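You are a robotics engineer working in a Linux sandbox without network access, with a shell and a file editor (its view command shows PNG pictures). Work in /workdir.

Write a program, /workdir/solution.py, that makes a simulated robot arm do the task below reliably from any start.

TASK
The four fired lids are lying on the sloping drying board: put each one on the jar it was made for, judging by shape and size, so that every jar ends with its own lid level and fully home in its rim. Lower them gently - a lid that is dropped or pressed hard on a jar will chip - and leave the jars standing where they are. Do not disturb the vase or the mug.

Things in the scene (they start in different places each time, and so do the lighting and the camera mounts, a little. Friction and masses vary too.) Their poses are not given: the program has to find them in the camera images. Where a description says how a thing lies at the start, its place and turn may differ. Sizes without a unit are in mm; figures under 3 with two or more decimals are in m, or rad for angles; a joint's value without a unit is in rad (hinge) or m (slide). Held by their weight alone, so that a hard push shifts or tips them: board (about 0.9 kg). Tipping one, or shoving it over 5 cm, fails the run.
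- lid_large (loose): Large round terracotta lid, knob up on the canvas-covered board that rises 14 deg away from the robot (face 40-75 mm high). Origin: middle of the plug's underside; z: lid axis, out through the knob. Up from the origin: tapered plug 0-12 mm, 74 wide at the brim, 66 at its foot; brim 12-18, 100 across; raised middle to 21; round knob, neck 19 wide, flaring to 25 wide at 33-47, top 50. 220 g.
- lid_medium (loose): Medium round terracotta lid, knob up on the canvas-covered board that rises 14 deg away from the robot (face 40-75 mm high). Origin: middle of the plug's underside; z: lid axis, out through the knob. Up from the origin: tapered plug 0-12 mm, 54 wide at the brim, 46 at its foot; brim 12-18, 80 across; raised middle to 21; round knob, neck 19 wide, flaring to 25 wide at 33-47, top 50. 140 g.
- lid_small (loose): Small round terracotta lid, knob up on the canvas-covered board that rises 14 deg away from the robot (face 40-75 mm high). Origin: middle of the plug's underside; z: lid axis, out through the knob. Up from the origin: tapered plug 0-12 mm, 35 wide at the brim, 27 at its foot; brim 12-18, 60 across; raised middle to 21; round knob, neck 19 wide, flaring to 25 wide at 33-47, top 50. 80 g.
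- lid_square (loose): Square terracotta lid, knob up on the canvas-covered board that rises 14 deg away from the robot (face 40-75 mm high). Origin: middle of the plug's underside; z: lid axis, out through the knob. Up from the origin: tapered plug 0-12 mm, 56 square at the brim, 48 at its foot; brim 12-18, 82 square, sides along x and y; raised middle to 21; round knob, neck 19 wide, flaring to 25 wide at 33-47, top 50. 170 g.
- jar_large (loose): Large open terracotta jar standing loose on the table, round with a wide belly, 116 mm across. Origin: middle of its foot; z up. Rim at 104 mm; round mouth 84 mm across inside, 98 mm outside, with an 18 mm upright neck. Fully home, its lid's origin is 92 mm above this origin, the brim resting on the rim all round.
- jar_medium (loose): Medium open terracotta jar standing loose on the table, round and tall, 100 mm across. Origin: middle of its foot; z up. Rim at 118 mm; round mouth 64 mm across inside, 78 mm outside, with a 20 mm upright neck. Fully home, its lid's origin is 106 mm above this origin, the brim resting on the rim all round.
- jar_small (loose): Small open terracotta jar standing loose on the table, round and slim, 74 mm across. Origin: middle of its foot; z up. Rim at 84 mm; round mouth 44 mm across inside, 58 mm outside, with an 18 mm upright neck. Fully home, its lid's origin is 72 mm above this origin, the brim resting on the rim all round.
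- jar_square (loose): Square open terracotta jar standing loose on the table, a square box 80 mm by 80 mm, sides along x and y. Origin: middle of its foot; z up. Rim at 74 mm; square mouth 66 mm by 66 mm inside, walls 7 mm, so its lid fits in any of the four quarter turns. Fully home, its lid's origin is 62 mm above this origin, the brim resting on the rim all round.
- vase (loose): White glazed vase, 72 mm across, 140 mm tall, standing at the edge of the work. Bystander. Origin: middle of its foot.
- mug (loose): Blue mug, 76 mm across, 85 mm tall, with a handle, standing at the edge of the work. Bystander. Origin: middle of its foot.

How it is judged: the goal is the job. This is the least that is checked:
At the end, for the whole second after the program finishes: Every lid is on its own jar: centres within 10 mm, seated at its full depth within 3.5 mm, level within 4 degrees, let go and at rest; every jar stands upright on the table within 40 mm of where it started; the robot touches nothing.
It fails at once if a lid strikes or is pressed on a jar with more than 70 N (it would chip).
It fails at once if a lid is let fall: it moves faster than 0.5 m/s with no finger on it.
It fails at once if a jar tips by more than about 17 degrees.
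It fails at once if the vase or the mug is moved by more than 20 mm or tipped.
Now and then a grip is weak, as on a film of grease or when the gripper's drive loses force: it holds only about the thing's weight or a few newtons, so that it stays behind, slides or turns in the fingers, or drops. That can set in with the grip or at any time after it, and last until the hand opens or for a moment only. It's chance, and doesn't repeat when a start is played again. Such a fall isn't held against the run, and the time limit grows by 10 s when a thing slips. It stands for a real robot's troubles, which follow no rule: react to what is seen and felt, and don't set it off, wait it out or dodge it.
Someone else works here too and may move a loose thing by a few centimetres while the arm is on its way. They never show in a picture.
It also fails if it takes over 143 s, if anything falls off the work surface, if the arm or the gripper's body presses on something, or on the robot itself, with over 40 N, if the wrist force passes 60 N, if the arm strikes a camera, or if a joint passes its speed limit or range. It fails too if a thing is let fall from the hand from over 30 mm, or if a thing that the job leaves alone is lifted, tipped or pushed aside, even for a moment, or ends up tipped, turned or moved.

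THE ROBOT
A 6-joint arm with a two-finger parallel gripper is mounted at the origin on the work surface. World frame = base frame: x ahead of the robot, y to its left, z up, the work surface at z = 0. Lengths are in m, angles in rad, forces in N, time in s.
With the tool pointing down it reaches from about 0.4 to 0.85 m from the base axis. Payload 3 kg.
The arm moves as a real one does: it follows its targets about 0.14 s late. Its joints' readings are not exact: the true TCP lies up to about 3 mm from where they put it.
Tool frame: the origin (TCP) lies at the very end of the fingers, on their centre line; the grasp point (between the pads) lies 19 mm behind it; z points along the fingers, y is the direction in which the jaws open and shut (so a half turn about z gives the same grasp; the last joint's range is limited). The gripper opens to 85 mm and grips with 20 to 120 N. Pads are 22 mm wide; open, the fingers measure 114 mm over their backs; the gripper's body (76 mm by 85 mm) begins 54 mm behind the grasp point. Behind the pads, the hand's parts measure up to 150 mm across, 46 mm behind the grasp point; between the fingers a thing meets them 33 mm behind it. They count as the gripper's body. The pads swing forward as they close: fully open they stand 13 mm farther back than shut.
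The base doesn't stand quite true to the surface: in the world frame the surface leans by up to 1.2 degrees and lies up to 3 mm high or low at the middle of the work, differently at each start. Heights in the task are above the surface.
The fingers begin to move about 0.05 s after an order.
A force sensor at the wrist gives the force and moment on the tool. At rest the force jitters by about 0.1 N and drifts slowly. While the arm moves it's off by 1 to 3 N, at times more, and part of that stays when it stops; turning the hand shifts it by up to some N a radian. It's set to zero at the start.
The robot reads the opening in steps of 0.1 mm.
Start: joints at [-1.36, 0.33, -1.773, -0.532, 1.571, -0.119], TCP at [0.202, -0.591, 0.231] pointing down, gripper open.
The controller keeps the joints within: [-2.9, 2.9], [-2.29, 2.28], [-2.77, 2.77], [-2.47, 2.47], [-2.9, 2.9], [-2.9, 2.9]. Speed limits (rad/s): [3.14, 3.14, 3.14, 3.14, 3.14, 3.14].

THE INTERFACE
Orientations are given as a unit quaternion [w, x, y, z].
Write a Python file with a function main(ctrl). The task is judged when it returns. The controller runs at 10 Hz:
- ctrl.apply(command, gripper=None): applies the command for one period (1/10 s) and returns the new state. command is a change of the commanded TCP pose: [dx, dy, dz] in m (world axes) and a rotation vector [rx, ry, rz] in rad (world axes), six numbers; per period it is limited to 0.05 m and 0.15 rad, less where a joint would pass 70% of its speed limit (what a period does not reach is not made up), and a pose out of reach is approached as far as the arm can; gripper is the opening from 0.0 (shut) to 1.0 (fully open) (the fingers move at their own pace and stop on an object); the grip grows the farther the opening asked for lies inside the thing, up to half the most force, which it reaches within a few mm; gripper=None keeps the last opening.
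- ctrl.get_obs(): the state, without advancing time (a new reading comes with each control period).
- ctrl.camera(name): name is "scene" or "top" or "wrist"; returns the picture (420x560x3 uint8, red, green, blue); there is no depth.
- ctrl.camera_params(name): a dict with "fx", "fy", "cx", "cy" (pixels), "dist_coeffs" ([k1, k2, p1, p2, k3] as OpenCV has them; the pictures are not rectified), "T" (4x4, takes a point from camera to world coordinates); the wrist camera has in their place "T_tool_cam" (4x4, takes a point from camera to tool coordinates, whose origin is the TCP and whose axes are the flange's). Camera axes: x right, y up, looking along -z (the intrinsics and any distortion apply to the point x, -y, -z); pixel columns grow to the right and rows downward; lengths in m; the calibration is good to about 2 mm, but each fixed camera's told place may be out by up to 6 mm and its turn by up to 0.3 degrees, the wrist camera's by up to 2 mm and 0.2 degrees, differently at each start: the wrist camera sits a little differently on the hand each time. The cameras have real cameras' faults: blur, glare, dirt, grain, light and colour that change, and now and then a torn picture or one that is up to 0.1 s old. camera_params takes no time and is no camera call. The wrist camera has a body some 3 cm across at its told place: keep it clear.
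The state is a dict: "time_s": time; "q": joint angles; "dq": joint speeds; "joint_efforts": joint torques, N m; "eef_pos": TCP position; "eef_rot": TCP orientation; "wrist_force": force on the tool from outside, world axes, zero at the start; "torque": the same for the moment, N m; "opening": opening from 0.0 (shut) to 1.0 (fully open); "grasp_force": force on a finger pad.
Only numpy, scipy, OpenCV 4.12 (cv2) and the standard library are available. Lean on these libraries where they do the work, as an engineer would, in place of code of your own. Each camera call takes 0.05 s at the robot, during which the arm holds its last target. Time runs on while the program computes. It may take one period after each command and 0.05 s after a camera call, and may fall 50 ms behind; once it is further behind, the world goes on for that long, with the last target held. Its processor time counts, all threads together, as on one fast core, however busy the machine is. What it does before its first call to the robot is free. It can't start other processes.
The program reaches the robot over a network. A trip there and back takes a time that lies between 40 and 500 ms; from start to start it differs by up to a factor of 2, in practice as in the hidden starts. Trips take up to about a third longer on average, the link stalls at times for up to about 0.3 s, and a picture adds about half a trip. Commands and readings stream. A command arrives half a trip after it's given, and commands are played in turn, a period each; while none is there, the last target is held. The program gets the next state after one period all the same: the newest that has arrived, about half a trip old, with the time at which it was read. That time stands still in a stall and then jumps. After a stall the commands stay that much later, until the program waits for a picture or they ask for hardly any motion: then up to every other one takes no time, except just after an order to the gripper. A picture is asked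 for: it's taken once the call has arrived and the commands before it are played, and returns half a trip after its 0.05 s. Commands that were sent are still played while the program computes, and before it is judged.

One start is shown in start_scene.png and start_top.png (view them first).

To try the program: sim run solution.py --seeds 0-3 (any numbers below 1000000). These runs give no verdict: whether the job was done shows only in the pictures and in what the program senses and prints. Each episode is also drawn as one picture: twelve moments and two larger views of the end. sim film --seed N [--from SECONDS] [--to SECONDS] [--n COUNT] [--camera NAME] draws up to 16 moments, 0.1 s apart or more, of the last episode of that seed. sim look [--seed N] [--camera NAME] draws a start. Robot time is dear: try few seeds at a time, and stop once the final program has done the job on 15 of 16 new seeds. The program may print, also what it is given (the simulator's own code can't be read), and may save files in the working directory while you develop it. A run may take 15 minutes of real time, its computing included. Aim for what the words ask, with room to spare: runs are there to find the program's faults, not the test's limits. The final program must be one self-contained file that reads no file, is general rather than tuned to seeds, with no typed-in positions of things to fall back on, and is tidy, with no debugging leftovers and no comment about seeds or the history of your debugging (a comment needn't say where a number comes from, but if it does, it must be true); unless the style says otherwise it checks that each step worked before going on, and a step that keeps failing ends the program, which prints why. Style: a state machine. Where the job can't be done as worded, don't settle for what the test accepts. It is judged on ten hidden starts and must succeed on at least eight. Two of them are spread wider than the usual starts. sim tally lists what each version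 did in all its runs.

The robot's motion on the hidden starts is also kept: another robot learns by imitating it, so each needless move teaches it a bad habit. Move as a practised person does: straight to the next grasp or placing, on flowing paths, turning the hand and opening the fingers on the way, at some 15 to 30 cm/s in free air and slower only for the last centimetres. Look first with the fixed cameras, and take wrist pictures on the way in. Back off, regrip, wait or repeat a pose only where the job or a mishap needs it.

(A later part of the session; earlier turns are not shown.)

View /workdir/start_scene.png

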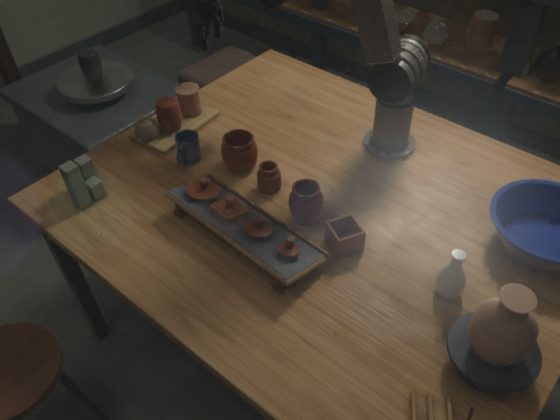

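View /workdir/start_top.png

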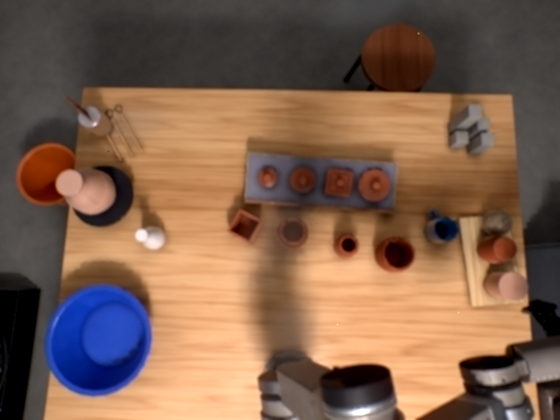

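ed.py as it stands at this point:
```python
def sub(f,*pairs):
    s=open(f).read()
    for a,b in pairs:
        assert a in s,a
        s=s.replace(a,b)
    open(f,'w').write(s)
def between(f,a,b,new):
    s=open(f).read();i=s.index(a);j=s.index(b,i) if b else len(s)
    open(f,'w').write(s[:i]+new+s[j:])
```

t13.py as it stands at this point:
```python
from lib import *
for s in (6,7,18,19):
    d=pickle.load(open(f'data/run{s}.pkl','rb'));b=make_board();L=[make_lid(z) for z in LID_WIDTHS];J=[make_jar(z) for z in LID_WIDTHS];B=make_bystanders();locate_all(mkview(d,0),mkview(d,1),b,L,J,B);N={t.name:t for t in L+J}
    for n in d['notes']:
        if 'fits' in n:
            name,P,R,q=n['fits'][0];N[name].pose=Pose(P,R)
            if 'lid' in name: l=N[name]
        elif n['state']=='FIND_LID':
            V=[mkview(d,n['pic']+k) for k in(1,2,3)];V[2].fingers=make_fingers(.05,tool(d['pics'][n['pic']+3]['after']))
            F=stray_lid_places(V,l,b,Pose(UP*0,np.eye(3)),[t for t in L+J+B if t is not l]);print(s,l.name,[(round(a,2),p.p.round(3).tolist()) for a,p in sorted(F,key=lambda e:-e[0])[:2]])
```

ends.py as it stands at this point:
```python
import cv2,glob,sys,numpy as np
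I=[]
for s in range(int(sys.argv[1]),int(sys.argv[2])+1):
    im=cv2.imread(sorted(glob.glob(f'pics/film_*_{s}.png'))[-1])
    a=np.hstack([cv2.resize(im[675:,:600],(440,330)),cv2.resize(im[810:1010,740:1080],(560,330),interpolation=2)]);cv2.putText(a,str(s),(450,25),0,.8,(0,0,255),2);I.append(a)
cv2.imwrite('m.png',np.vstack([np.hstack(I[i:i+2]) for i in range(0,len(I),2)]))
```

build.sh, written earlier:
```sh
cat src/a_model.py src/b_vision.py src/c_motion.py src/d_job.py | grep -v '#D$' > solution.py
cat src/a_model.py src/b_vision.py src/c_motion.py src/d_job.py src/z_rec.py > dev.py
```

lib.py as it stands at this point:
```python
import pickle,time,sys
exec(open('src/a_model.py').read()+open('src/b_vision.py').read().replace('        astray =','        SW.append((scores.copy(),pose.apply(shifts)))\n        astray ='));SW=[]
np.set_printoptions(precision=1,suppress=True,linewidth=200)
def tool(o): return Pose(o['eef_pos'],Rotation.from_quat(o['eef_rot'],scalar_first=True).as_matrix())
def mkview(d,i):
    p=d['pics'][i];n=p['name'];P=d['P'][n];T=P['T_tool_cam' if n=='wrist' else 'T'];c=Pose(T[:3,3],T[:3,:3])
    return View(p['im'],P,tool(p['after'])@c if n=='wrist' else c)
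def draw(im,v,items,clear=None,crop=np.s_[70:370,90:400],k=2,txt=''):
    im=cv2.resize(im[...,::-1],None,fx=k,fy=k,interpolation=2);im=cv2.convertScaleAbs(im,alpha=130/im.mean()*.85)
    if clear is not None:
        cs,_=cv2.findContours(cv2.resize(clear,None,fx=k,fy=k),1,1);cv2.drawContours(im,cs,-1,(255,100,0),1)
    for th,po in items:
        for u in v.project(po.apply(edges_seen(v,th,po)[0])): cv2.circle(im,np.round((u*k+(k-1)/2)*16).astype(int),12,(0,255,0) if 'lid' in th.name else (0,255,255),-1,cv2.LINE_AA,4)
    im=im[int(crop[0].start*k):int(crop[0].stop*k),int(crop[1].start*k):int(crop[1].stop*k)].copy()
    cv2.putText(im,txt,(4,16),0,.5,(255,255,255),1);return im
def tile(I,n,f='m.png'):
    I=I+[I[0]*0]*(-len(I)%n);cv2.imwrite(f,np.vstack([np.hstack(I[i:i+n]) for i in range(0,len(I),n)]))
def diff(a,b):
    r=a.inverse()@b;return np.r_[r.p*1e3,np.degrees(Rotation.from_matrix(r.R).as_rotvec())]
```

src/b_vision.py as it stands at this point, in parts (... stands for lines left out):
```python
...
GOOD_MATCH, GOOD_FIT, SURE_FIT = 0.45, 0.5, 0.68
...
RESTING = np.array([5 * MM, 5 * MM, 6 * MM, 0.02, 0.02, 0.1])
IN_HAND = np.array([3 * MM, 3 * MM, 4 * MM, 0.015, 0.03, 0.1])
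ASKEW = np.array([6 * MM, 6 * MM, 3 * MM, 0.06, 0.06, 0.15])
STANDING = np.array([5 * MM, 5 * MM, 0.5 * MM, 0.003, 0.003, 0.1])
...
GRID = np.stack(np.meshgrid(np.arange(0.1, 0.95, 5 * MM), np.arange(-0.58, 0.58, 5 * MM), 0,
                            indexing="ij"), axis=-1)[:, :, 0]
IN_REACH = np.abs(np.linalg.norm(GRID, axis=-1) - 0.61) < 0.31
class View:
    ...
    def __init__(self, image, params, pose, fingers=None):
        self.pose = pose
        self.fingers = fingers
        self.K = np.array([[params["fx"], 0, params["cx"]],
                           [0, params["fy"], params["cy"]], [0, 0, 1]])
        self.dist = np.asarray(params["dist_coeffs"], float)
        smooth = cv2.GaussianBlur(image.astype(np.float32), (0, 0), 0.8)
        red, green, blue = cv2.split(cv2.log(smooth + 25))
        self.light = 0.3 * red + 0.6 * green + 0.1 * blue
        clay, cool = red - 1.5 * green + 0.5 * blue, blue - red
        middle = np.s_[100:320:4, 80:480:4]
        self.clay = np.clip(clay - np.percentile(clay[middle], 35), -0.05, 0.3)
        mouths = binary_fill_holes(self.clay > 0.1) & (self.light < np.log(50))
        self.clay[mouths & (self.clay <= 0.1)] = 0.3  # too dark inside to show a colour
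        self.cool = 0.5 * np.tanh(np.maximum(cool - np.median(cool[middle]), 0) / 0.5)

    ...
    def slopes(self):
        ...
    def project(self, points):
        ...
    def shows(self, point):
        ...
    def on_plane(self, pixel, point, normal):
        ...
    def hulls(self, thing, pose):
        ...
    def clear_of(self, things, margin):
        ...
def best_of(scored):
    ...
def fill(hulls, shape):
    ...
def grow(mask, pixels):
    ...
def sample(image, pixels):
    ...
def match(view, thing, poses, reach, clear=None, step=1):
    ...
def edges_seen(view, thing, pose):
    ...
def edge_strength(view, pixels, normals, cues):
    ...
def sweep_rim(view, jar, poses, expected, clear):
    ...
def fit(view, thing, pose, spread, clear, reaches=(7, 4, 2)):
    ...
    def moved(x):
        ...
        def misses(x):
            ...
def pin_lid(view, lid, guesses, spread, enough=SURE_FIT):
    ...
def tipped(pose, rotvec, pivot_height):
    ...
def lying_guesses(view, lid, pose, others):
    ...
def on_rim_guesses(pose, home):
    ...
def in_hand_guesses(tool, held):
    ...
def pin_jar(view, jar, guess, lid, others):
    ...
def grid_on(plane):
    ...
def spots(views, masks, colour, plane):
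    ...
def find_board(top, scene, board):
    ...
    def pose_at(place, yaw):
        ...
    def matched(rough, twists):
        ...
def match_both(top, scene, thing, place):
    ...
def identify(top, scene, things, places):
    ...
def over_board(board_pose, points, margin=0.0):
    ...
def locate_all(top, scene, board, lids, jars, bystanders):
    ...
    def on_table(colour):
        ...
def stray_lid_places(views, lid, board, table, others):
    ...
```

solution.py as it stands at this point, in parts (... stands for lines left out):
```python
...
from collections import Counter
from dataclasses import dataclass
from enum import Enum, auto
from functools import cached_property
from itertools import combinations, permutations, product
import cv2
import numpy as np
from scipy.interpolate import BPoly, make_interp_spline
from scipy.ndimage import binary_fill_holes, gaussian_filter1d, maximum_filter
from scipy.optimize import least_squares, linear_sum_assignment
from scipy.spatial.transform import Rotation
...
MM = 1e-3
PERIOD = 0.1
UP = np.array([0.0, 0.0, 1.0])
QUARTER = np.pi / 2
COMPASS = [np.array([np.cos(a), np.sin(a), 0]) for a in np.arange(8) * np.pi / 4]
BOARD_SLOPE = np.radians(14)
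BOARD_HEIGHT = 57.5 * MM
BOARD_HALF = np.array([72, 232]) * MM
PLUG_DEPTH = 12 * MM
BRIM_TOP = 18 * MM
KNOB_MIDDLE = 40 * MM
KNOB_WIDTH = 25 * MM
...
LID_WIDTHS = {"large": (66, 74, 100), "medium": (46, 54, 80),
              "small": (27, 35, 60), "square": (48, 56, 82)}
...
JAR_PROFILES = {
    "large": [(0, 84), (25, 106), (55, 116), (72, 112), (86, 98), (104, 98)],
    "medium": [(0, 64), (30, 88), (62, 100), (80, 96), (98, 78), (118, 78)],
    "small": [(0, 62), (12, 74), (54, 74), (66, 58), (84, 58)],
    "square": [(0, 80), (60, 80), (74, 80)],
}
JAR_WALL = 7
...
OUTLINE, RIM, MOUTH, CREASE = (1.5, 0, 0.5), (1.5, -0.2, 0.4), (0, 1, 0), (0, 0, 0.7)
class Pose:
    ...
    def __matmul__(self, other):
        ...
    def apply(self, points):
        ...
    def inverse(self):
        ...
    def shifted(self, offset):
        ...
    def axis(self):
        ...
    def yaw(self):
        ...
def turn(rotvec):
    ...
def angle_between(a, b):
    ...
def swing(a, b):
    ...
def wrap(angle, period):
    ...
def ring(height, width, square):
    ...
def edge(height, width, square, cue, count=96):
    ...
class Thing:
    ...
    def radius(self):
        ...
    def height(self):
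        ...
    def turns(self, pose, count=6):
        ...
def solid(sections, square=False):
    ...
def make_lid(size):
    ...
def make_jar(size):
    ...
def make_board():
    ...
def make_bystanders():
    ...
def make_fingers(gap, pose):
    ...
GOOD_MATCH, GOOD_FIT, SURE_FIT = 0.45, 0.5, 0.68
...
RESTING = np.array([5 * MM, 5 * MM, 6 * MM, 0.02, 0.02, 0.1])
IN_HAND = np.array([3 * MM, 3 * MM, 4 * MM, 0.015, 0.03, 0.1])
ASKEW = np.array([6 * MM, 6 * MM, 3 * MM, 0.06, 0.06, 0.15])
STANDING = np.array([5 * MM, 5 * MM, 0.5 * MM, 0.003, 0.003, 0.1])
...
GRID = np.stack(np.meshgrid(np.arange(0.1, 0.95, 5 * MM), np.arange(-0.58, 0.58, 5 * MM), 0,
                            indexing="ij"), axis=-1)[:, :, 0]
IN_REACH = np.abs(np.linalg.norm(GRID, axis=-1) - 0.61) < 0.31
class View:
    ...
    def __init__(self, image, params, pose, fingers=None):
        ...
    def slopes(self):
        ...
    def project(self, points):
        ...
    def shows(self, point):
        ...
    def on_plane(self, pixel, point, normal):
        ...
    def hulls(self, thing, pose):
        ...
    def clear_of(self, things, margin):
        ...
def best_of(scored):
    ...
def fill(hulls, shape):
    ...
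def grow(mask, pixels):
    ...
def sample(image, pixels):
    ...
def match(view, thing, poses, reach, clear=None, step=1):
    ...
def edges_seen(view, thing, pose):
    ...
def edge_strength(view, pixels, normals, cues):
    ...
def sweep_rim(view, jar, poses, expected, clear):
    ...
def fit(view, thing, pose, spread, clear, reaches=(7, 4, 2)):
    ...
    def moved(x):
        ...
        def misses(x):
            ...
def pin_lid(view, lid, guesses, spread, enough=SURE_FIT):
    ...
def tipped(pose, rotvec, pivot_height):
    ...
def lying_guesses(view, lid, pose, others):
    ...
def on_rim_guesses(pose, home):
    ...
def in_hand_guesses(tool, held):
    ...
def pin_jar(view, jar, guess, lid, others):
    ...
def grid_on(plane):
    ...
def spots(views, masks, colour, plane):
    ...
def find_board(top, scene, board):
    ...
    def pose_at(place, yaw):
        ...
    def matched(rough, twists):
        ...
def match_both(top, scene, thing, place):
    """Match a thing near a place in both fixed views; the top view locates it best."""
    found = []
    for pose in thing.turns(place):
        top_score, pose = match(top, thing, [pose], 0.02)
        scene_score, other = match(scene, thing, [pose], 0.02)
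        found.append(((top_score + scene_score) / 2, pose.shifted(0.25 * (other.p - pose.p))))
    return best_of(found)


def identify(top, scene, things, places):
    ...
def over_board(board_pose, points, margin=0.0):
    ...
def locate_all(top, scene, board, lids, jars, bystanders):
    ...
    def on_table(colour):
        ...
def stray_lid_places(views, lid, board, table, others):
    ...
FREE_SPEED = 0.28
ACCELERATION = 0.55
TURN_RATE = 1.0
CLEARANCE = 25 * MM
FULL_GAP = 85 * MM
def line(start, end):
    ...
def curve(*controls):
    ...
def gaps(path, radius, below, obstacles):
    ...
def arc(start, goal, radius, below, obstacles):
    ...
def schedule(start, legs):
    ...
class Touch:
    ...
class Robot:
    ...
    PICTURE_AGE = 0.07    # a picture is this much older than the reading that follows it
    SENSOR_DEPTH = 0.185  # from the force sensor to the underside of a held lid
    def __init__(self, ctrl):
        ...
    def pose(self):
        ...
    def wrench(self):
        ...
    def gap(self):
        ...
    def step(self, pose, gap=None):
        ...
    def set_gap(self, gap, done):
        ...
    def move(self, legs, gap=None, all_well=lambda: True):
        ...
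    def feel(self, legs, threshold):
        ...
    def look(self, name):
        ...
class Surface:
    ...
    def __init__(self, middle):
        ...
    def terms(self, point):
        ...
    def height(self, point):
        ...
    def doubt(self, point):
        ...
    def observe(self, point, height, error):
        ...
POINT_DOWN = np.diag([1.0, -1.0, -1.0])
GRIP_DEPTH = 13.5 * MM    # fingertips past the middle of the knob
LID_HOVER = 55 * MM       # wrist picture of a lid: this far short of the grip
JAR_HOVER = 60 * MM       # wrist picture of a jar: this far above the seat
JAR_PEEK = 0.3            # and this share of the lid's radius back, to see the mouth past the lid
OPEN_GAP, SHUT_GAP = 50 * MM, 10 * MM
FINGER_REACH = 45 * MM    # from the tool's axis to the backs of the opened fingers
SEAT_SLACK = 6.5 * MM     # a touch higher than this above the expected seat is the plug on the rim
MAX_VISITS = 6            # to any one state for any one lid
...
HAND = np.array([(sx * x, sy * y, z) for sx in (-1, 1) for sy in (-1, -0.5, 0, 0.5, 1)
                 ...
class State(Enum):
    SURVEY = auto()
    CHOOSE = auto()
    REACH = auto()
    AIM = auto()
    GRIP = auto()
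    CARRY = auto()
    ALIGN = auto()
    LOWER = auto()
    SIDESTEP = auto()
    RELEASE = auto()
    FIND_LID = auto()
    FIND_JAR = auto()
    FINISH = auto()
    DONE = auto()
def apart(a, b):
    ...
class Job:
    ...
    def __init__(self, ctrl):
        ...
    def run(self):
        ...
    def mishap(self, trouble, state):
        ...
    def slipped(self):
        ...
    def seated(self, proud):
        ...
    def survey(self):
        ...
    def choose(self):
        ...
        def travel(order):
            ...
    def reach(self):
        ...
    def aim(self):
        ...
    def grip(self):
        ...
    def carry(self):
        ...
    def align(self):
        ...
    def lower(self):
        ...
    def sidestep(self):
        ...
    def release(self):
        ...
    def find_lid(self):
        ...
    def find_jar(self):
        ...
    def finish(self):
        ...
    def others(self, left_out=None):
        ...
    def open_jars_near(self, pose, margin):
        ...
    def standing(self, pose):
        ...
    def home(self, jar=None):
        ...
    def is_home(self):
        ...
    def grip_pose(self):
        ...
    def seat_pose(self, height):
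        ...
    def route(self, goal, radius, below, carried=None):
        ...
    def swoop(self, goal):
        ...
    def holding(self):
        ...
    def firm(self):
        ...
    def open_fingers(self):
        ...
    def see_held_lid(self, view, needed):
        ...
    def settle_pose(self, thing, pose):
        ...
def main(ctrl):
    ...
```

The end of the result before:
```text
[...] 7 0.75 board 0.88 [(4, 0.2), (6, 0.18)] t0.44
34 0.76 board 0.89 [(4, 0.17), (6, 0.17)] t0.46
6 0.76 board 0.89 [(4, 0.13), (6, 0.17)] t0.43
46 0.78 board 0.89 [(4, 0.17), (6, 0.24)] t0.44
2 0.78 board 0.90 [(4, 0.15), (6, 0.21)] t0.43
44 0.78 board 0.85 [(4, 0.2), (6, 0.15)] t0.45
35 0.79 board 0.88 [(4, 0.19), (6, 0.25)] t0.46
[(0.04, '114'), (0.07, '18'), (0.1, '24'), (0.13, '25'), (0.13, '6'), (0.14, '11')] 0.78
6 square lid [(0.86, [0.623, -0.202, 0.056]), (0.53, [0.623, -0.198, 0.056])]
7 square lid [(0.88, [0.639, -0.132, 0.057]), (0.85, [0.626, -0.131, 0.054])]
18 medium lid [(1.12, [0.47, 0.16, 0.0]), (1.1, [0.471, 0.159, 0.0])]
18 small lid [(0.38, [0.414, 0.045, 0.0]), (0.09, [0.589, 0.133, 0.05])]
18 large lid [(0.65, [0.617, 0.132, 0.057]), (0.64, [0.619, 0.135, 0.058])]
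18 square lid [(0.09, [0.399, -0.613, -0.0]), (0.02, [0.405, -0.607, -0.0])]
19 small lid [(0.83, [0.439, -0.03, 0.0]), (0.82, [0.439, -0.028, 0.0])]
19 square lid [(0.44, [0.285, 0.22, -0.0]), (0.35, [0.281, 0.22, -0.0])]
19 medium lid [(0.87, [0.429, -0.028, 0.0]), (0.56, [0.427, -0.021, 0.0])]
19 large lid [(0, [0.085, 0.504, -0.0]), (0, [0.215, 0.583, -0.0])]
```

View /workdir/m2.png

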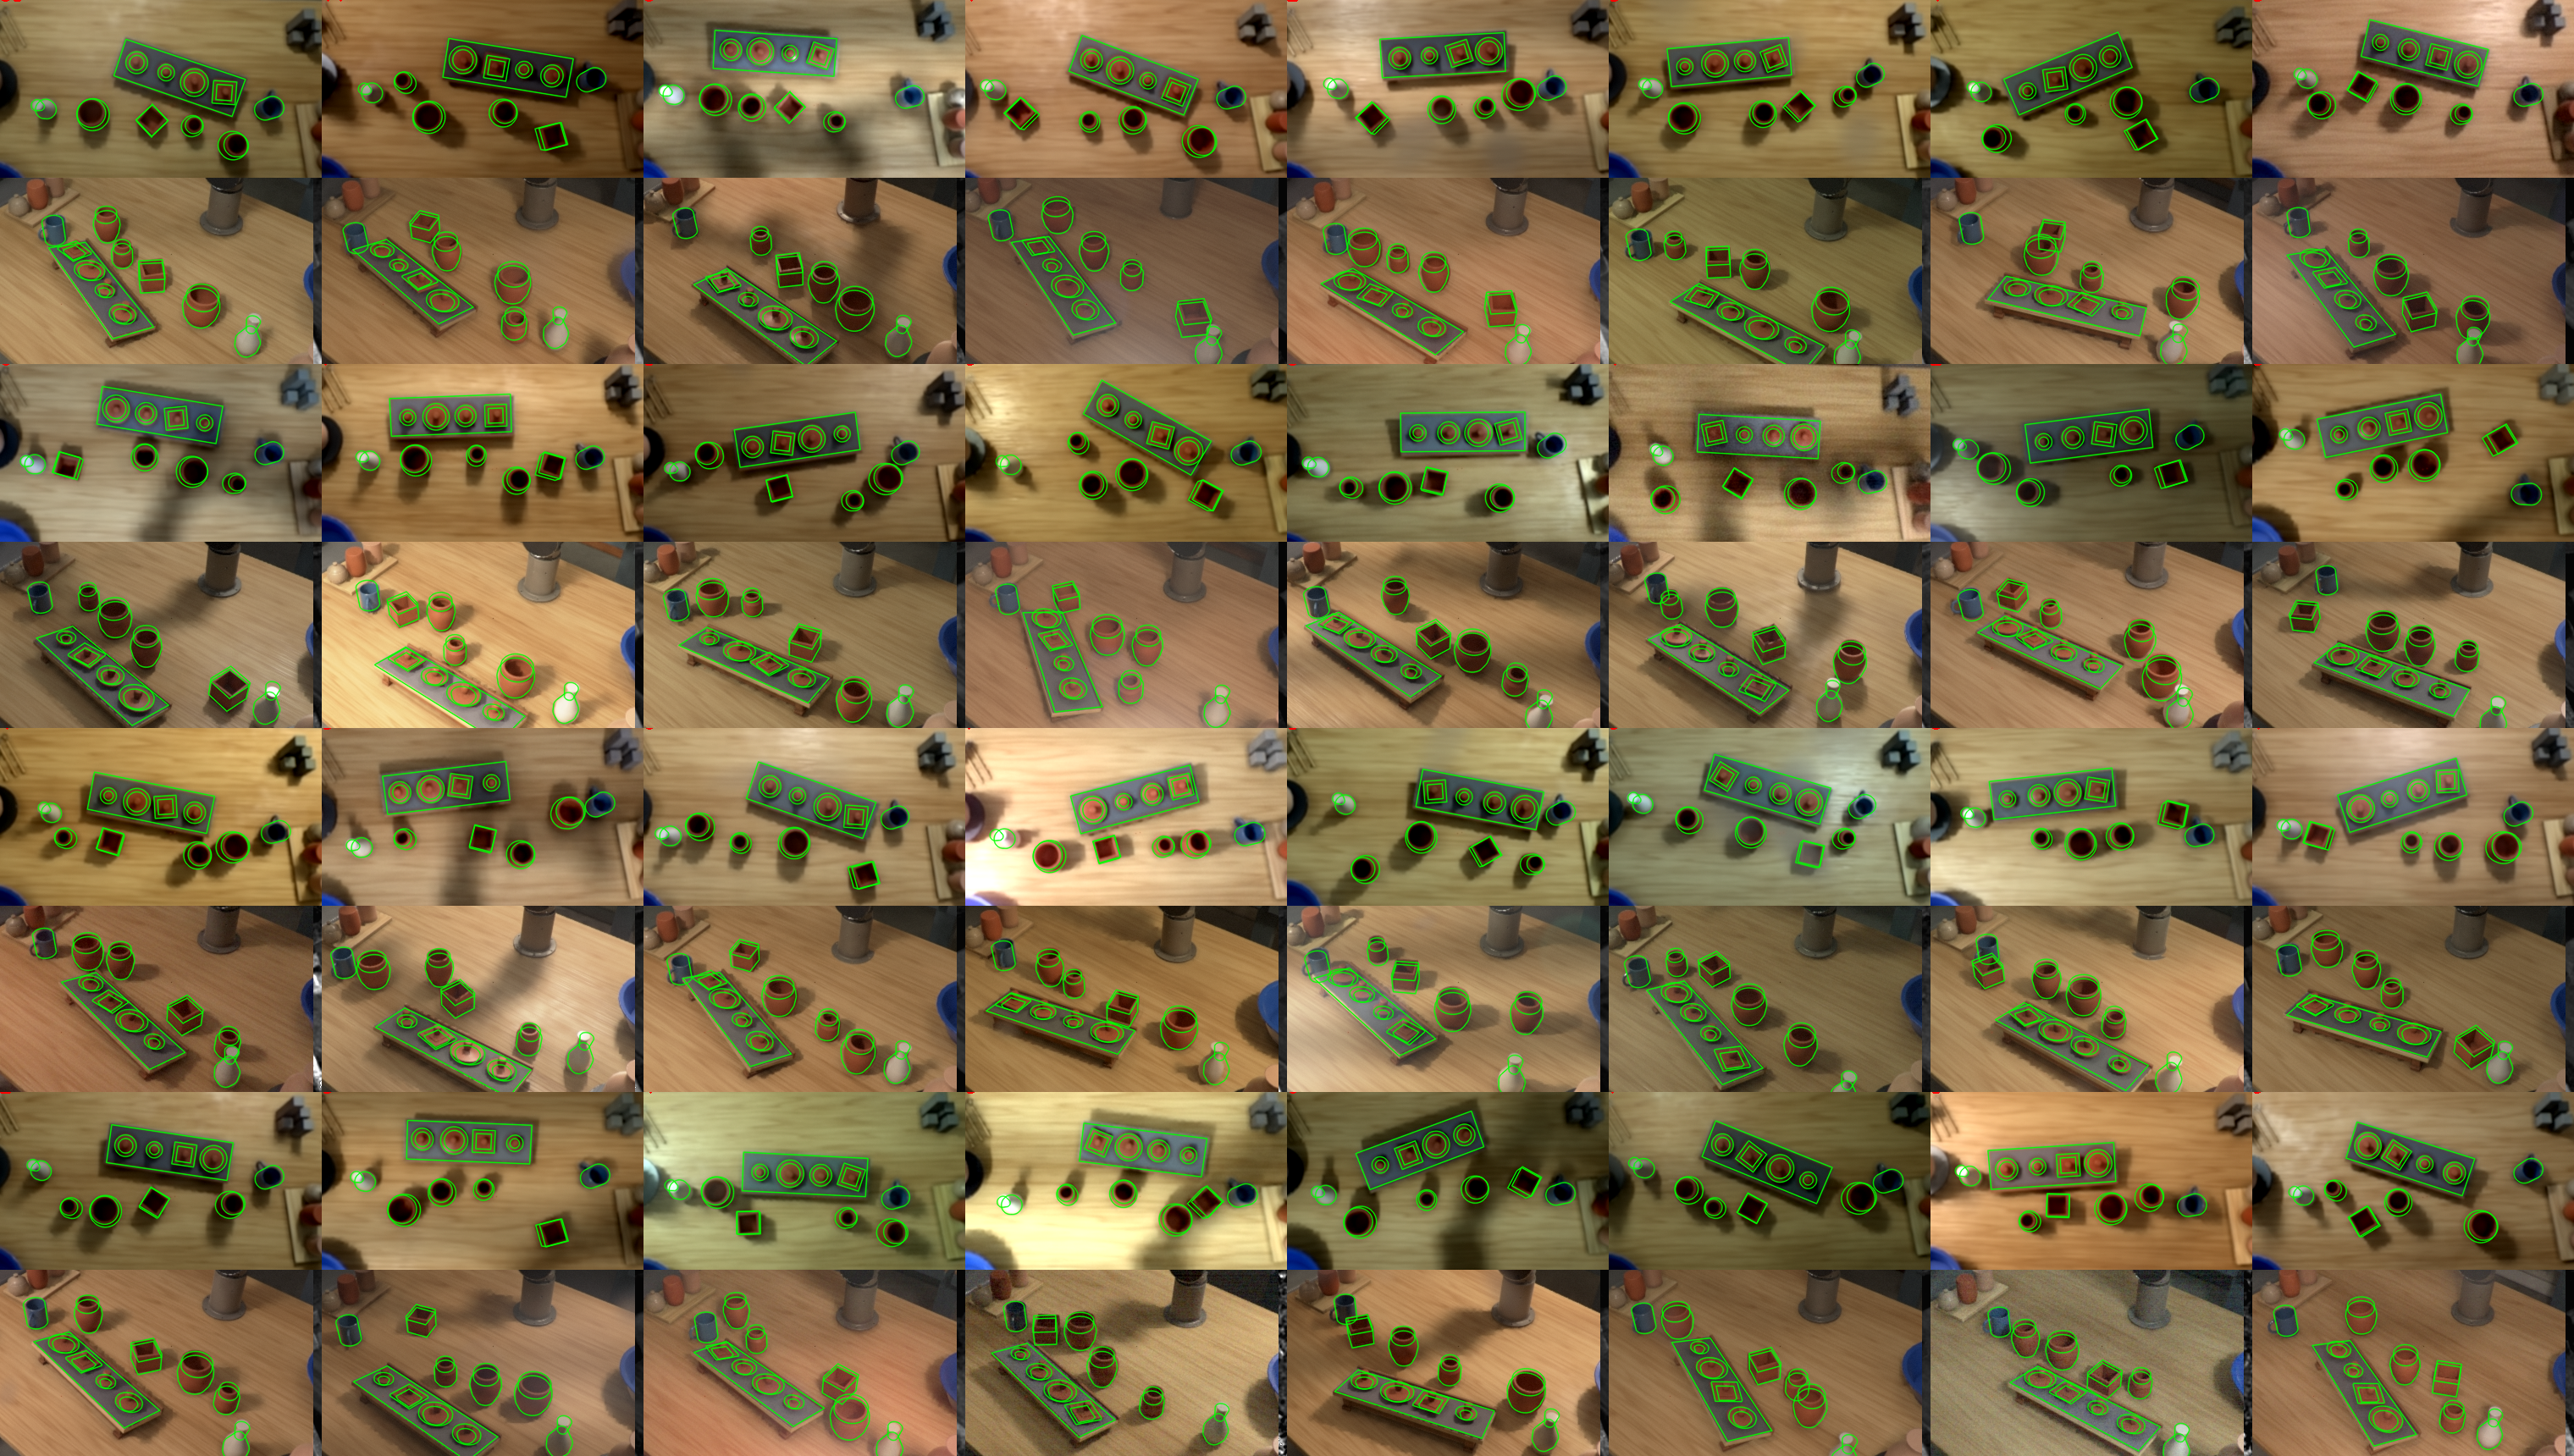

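```bash
cd /workdir; cp src/b_vision.py b_keep.py; python3 - <<'E'
from ed import *
sub('src/b_vision.py',("        self.clay = np.clip(clay - np.percentile(clay[middle], 35), -0.05, 0.3)\n","""        plain, vivid = np.percentile(clay[middle], [35, 97.5])
        # In the distant views vivid colours bleed past the outlines, so they are toned down.
        gain = 1.0 if fingers else 0.25 / max(vivid - plain, 0.25)
        self.clay = np.clip((clay - plain) * gain, -0.05, 0.3).astype(np.float32)
"""))
E
sh build.sh; OMP_NUM_THREADS=1 python3 t11.py | sed -n '1,4p;$p'; python3 t13.py
```

```text
34 0.68 board 0.85 [(4, 0.09), (6, 0.1)] t0.41
7 0.70 board 0.86 [(4, 0.19), (6, 0.12)] t0.43
11 0.72 board 0.78 [(4, 0.18), (6, 0.14)] t0.43
24 0.72 board 0.89 [(4, 0.15), (6, 0.1)] t0.44
[(0.08, '18'), (0.09, '34'), (0.09, '48'), (0.1, '24'), (0.1, '45'), (0.11, '25')] 0.78
6 square lid [(0.83, [0.623, -0.202, 0.056]), (0.5, [0.623, -0.198, 0.056])]
7 square lid [(0.87, [0.639, -0.132, 0.057]), (0.84, [0.626, -0.131, 0.054])]
18 medium lid [(1.03, [0.47, 0.16, 0.0]), (1.01, [0.471, 0.159, 0.0])]
18 small lid [(0.38, [0.414, 0.045, 0.0]), (0.06, [0.59, 0.117, 0.05])]
18 large lid [(0.79, [0.619, 0.135, 0.057]), (0.79, [0.619, 0.135, 0.057])]
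18 square lid [(0.09, [0.399, -0.613, -0.0]), (0.02, [0.405, -0.607, -0.0])]
19 small lid [(0.81, [0.439, -0.03, 0.0]), (0.79, [0.439, -0.028, 0.0])]
19 square lid [(0.44, [0.285, 0.22, -0.0]), (0.35, [0.281, 0.22, -0.0])]
19 medium lid [(0.86, [0.429, -0.028, 0.0]), (0.55, [0.427, -0.021, 0.0])]
19 large lid [(0, [0.213, 0.581, -0.0]), (0, [0.421, -0.597, -0.0])]
```

```bash
cd /workdir; cp b_keep.py src/b_vision.py; python3 - <<'E'
from ed import *
sub('src/b_vision.py',("((top_score + scene_score) / 2,","(0.3 * top_score + 0.7 * scene_score,"),("in both fixed views; the top view locates it best.","in both fixed views: top is best for place, scene for shape."))
E
sh build.sh; OMP_NUM_THREADS=1 python3 t11.py | sed -n '1,4p;$p'; awk 'length>110' solution.py; grep -nE 'NOTE|#D|#X|seed' solution.py
```

```text
11 0.67 board 0.78 [(4, 0.19), (6, 0.14)] t0.45
25 0.71 board 0.83 [(4, 0.2), (6, 0.06)] t0.44
7 0.71 board 0.88 [(4, 0.21), (6, 0.12)] t0.45
34 0.72 board 0.89 [(4, 0.19), (6, 0.19)] t0.44
[(0.06, '25'), (0.11, '114'), (0.11, '13'), (0.11, '24'), (0.12, '47'), (0.12, '7')] 0.78
```

```bash
cd /workdir; sed -i 's/0.3 \* top_score + 0.7 \* scene_score/0.4 * top_score + 0.6 * scene_score/' src/b_vision.py; sh build.sh; OMP_NUM_THREADS=1 python3 t11.py | sed -n '1p;$p'; : > final2.txt; for r in 200-203 204-207; do sim run solution.py --seeds $r | tee -a final2.txt | grep -v -e 'is home' -e drawn -e printed; done; python3 ends.py 200 207
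```

View /workdir/m.png

```text
11 0.69 board 0.78 [(4, 0.19), (6, 0.14)] t0.44
[(0.08, '114'), (0.09, '25'), (0.1, '18'), (0.11, '24'), (0.13, '13'), (0.14, '11')] 0.78
seed 200: ran (43.31 s, 1.25 s of it while the program computed)
  peaks (forces smoothed over 0.04 s; joint_speed as a share of its limit): {'wrist_N': 15.0, 'joint_speed': 0.39}
    14.0 s: the square lid slipped out
    All four lids are on their jars.
seed 201: ran (44.35 s, 0.93 s of it while the program computed)
  peaks (forces smoothed over 0.04 s; joint_speed as a share of its limit): {'wrist_N': 14.4, 'joint_speed': 0.39}
    24.9 s: the small lid slipped out
    All four lids are on their jars.
seed 202: ran (38.41 s, 0.78 s of it while the program computed)
  peaks (forces smoothed over 0.04 s; joint_speed as a share of its limit): {'wrist_N': 7.94, 'joint_speed': 0.33}
    All four lids are on their jars.
seed 203: ran (42.08 s, 0.82 s of it while the program computed)
  peaks (forces smoothed over 0.04 s; joint_speed as a share of its limit): {'wrist_N': 11.53, 'joint_speed': 0.42}
    6.1 s: the medium lid slipped out
    All four lids are on their jars.
4 run
seed 204: ran (37.7 s, 0.86 s of it while the program computed)
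  peaks (forces smoothed over 0.04 s; joint_speed as a share of its limit): {'wrist_N': 10.85, 'joint_speed': 0.35}
    All four lids are on their jars.
seed 205: ran (39.24 s, 0.95 s of it while the program computed)
  peaks (forces smoothed over 0.04 s; joint_speed as a share of its limit): {'wrist_N': 14.92, 'joint_speed': 0.34}
    All four lids are on their jars.
seed 206: ran (39.37 s, 0.72 s of it while the program computed)
  peaks (forces smoothed over 0.04 s; joint_speed as a share of its limit): {'wrist_N': 11.84, 'joint_speed': 0.37}
    All four lids are on their jars.
seed 207: ran (35.62 s, 1.73 s of it while the program computed)
  peaks (forces smoothed over 0.04 s; joint_speed as a share of its limit): {'wrist_N': 9.2, 'joint_speed': 0.31}
    All four lids are on their jars.
4 run
```

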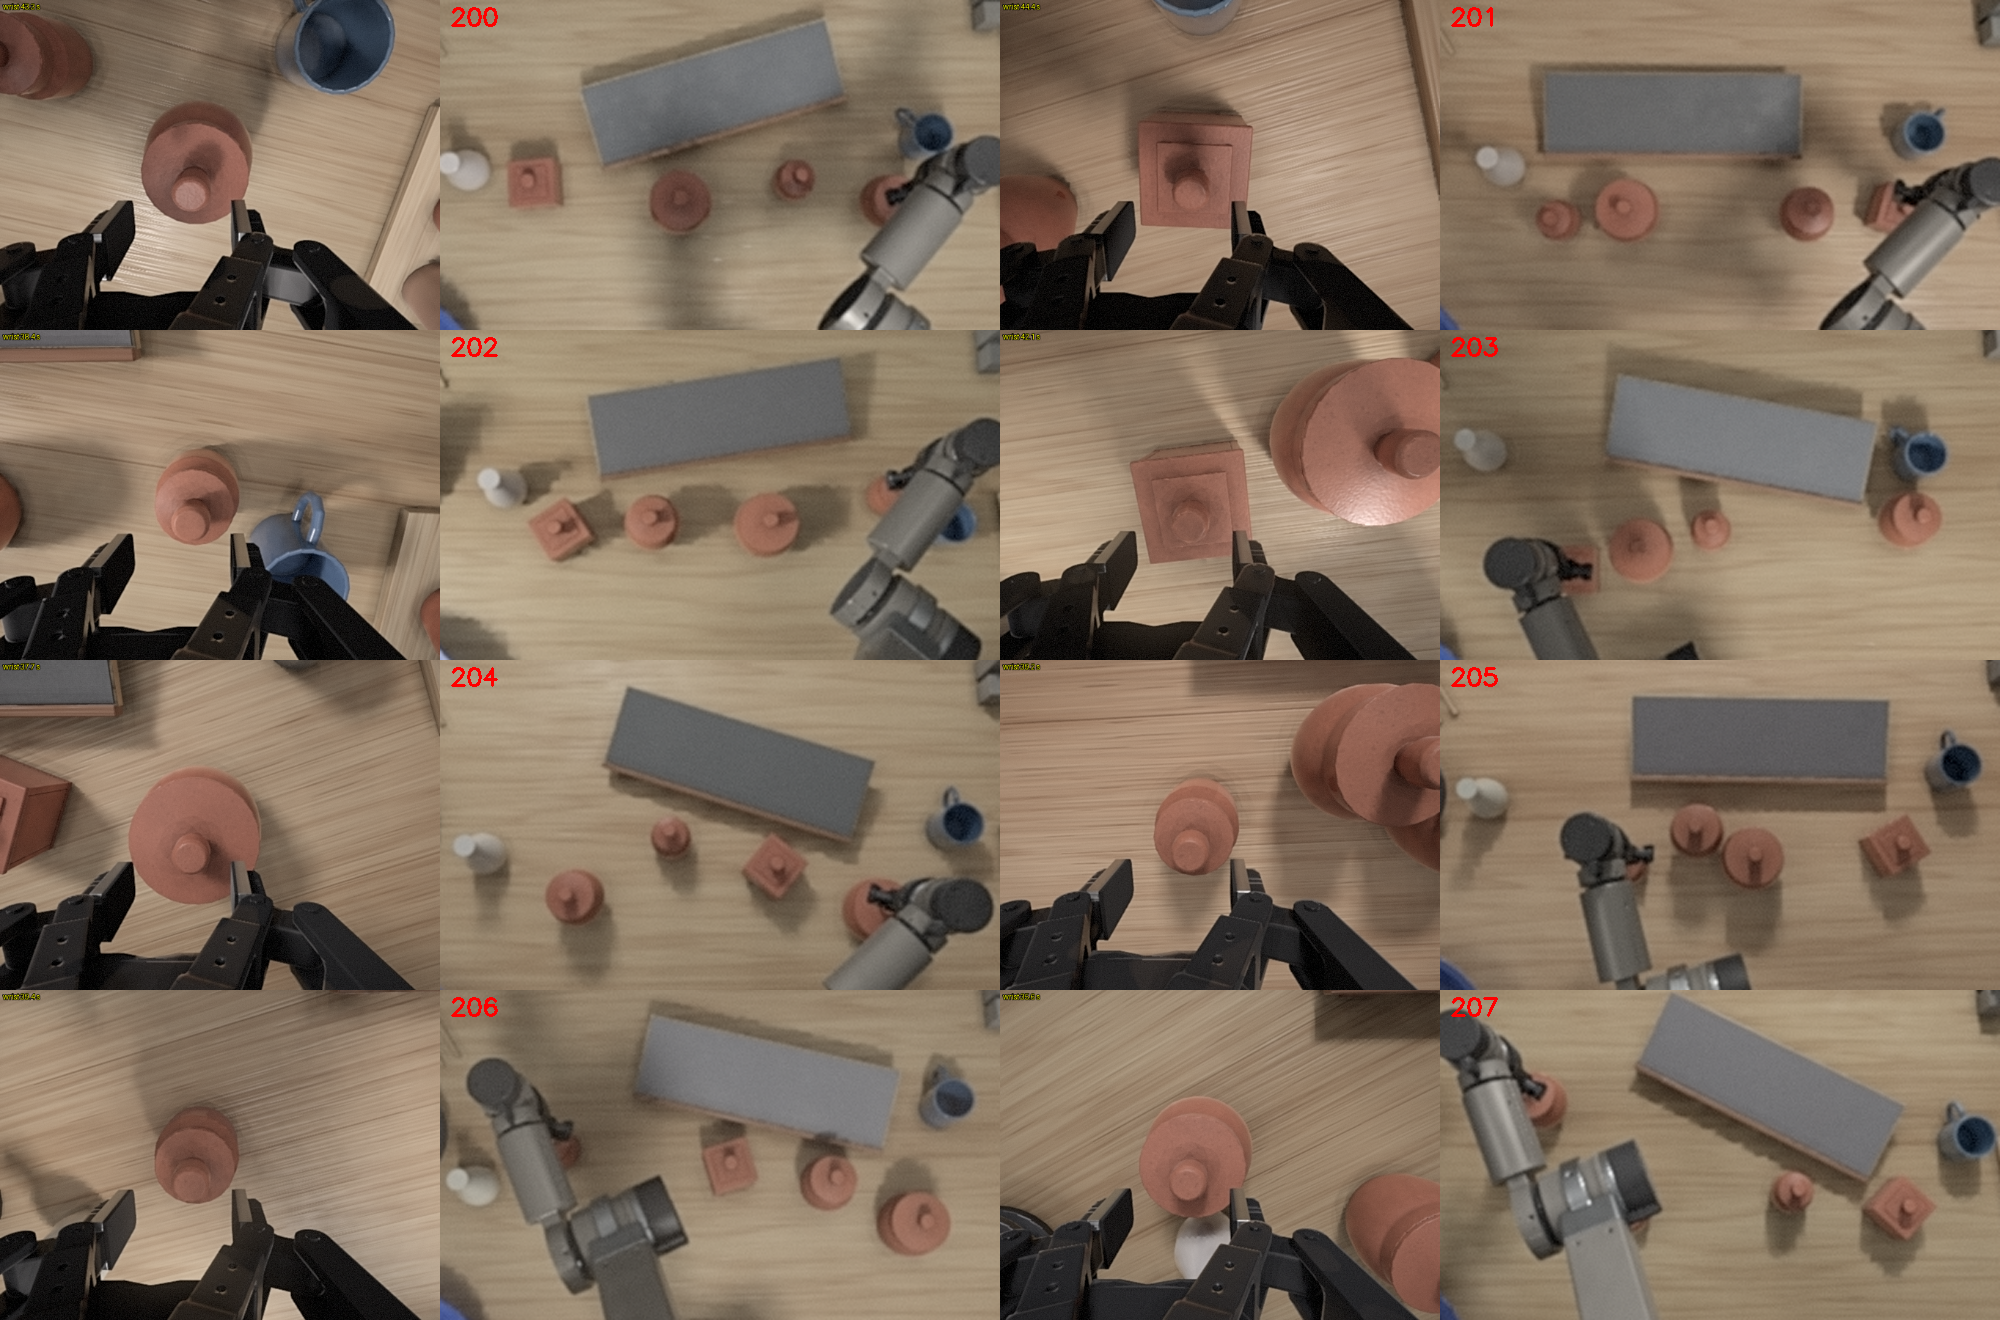

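```bash
cd /workdir; for r in 208-211 212-215; do sim run solution.py --seeds $r | tee -a final2.txt | grep -v -e 'is home' -e drawn -e printed; done; rm m.png; python3 ends.py 208 215; sim tally | tail -3; grep -nE 'NOTE|#D|#X|seed|open\(' solution.py
```

View /workdir/m.png

```text
seed 208: ran (36.79 s, 0.76 s of it while the program computed)
  peaks (forces smoothed over 0.04 s; joint_speed as a share of its limit): {'wrist_N': 18.85, 'joint_speed': 0.34}
    All four lids are on their jars.
seed 209: ran (37.28 s, 0.87 s of it while the program computed)
  peaks (forces smoothed over 0.04 s; joint_speed as a share of its limit): {'wrist_N': 10.64, 'joint_speed': 0.39}
    All four lids are on their jars.
seed 210: ran (37.62 s, 0.72 s of it while the program computed)
  peaks (forces smoothed over 0.04 s; joint_speed as a share of its limit): {'wrist_N': 16.1, 'joint_speed': 0.45}
    All four lids are on their jars.
seed 211: ran (38.6 s, 0.88 s of it while the program computed)
  peaks (forces smoothed over 0.04 s; joint_speed as a share of its limit): {'wrist_N': 24.61, 'joint_speed': 0.37}
    All four lids are on their jars.
4 run
seed 212: ran (38.31 s, 0.69 s of it while the program computed)
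  peaks (forces smoothed over 0.04 s; joint_speed as a share of its limit): {'wrist_N': 19.35, 'joint_speed': 0.33}
    All four lids are on their jars.
seed 213: ran (58.53 s, 9.05 s of it while the program computed)
  peaks (forces smoothed over 0.04 s; joint_speed as a share of its limit): {'wrist_N': 32.5, 'joint_speed': 0.33}
    26.8 s: the small lid does not look home
    28.0 s: the small lid does not look home
    37.5 s: the small lid does not look home
    38.7 s: the small lid does not look home
    All four lids are on their jars.
seed 214: ran (36.35 s, 1.62 s of it while the program computed)
  peaks (forces smoothed over 0.04 s; joint_speed as a share of its limit): {'wrist_N': 6.62, 'joint_speed': 0.4}
    All four lids are on their jars.
seed 215: ran (36.83 s, 0.8 s of it while the program computed)
  peaks (forces smoothed over 0.04 s; joint_speed as a share of its limit): {'wrist_N': 10.99, 'joint_speed': 0.39}
    All four lids are on their jars.
4 run
version 9, solution.py: 16 runs, on seeds 100-115; peak wrist force 25 N, highest fall 0 mm, largest shift of a thing to be left alone 1 mm
version 10, probe.py: 32 runs, on seeds 20-49,108,114; peak wrist force 0 N, highest fall 0 mm, largest shift of a thing to be left alone 0 mm
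version 11, solution.py as it stands: 16 runs, on seeds 200-215; peak wrist force 32 N, highest fall 0 mm, largest shift of a thing to be left alone 1 mm
```

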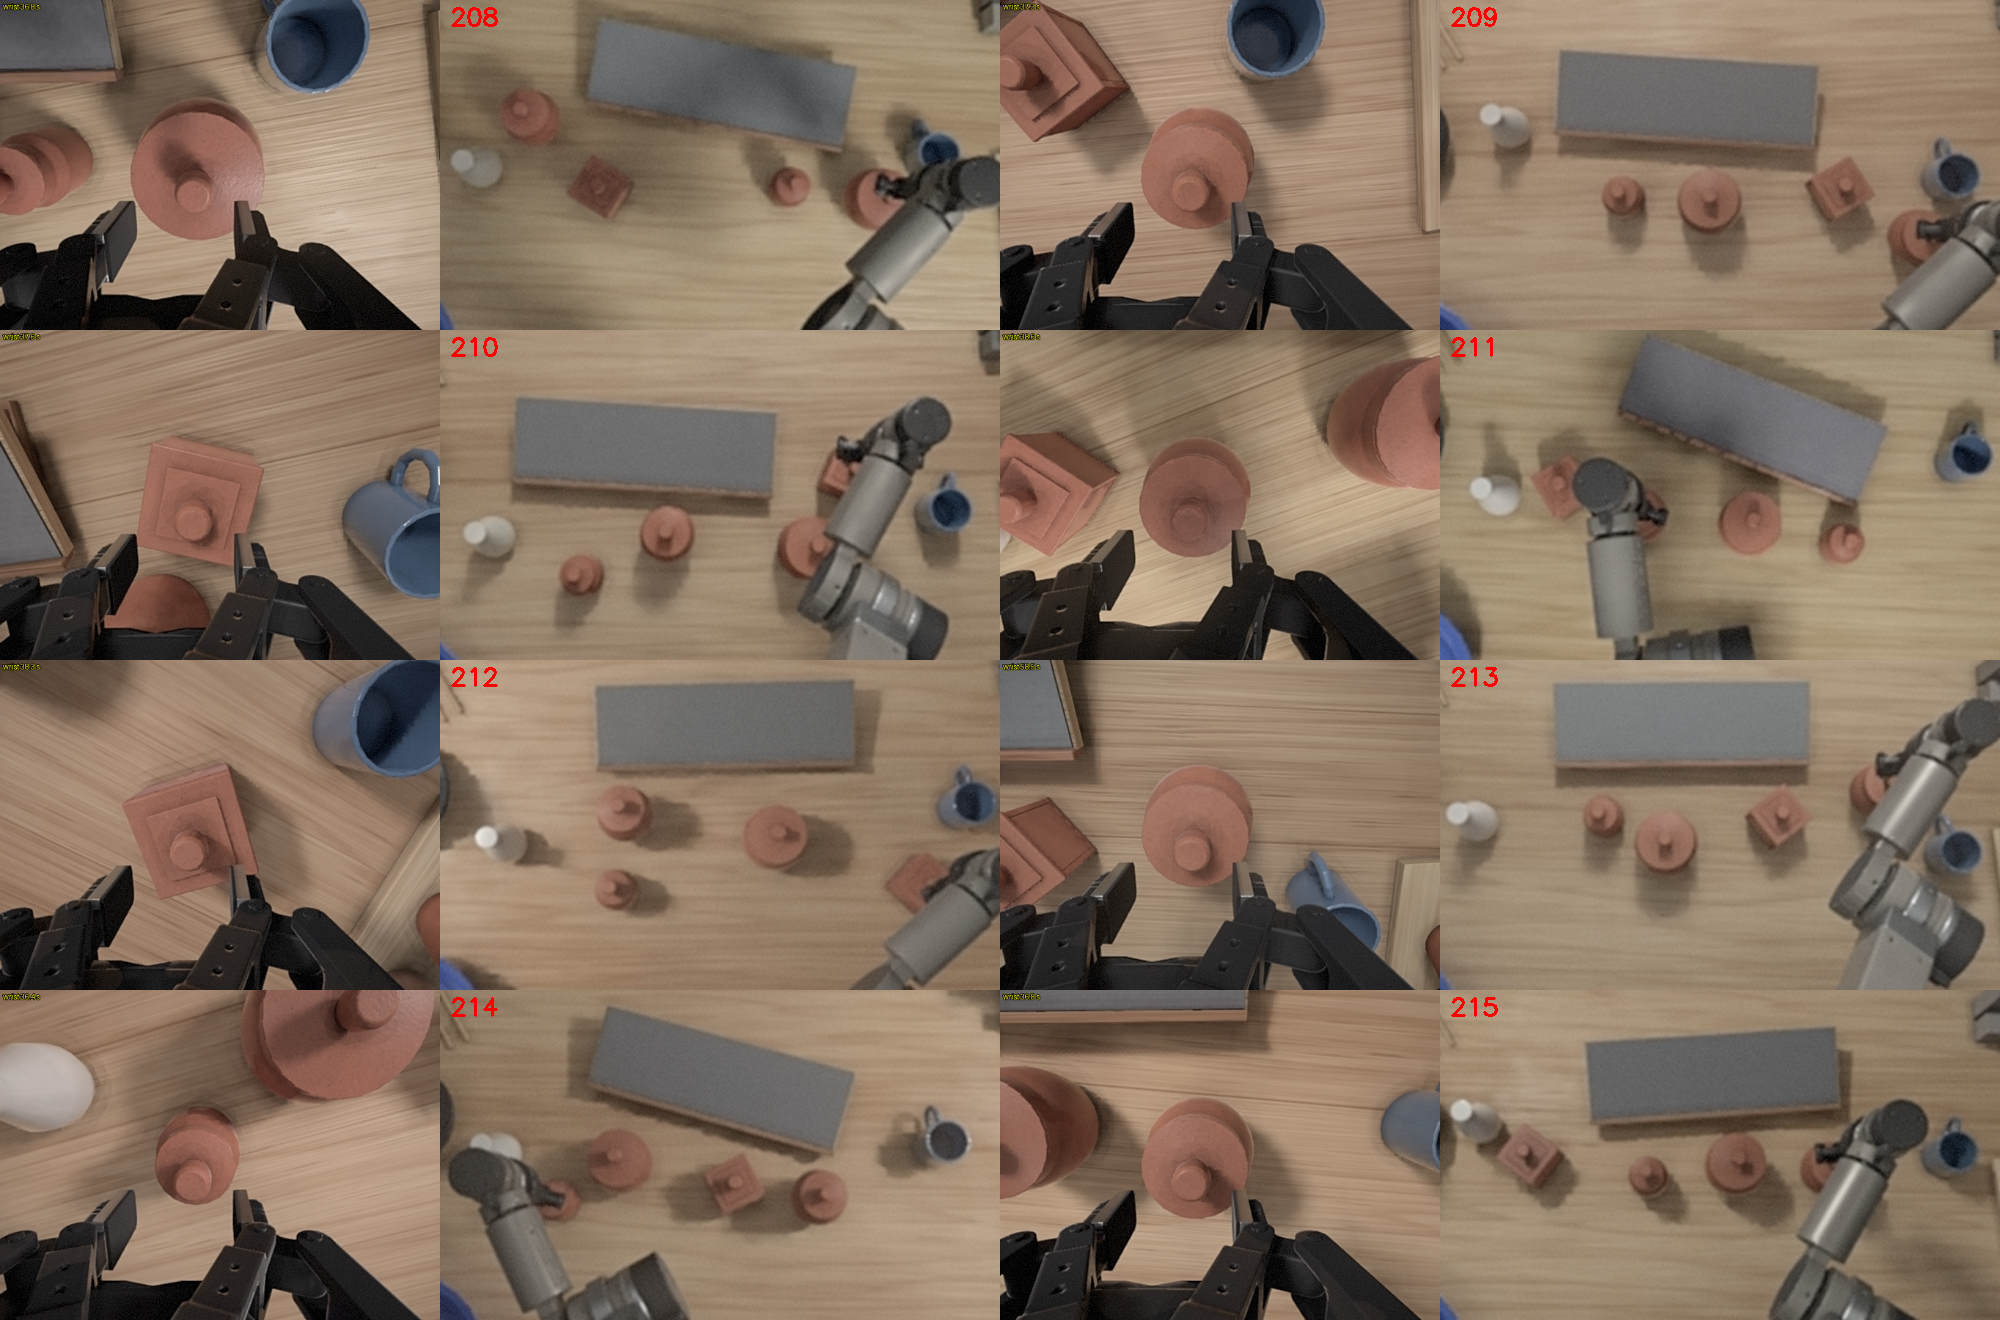

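```bash
cd /workdir; f=$(sim film --seed 213 --from 25 --to 49 --n 16 --camera wrist | grep -o '/workdir/[^ ]*png'); cp $f m.png
```

View /workdir/m.png

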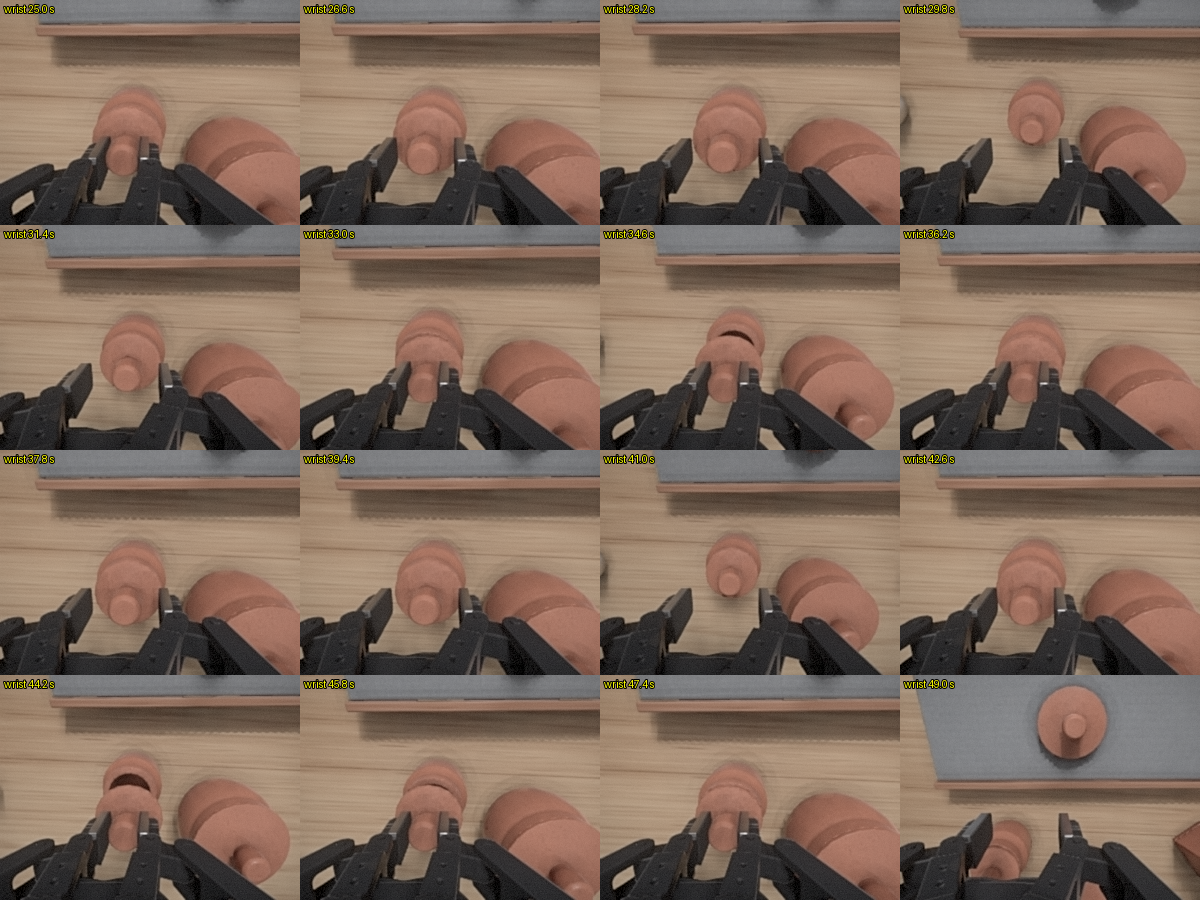

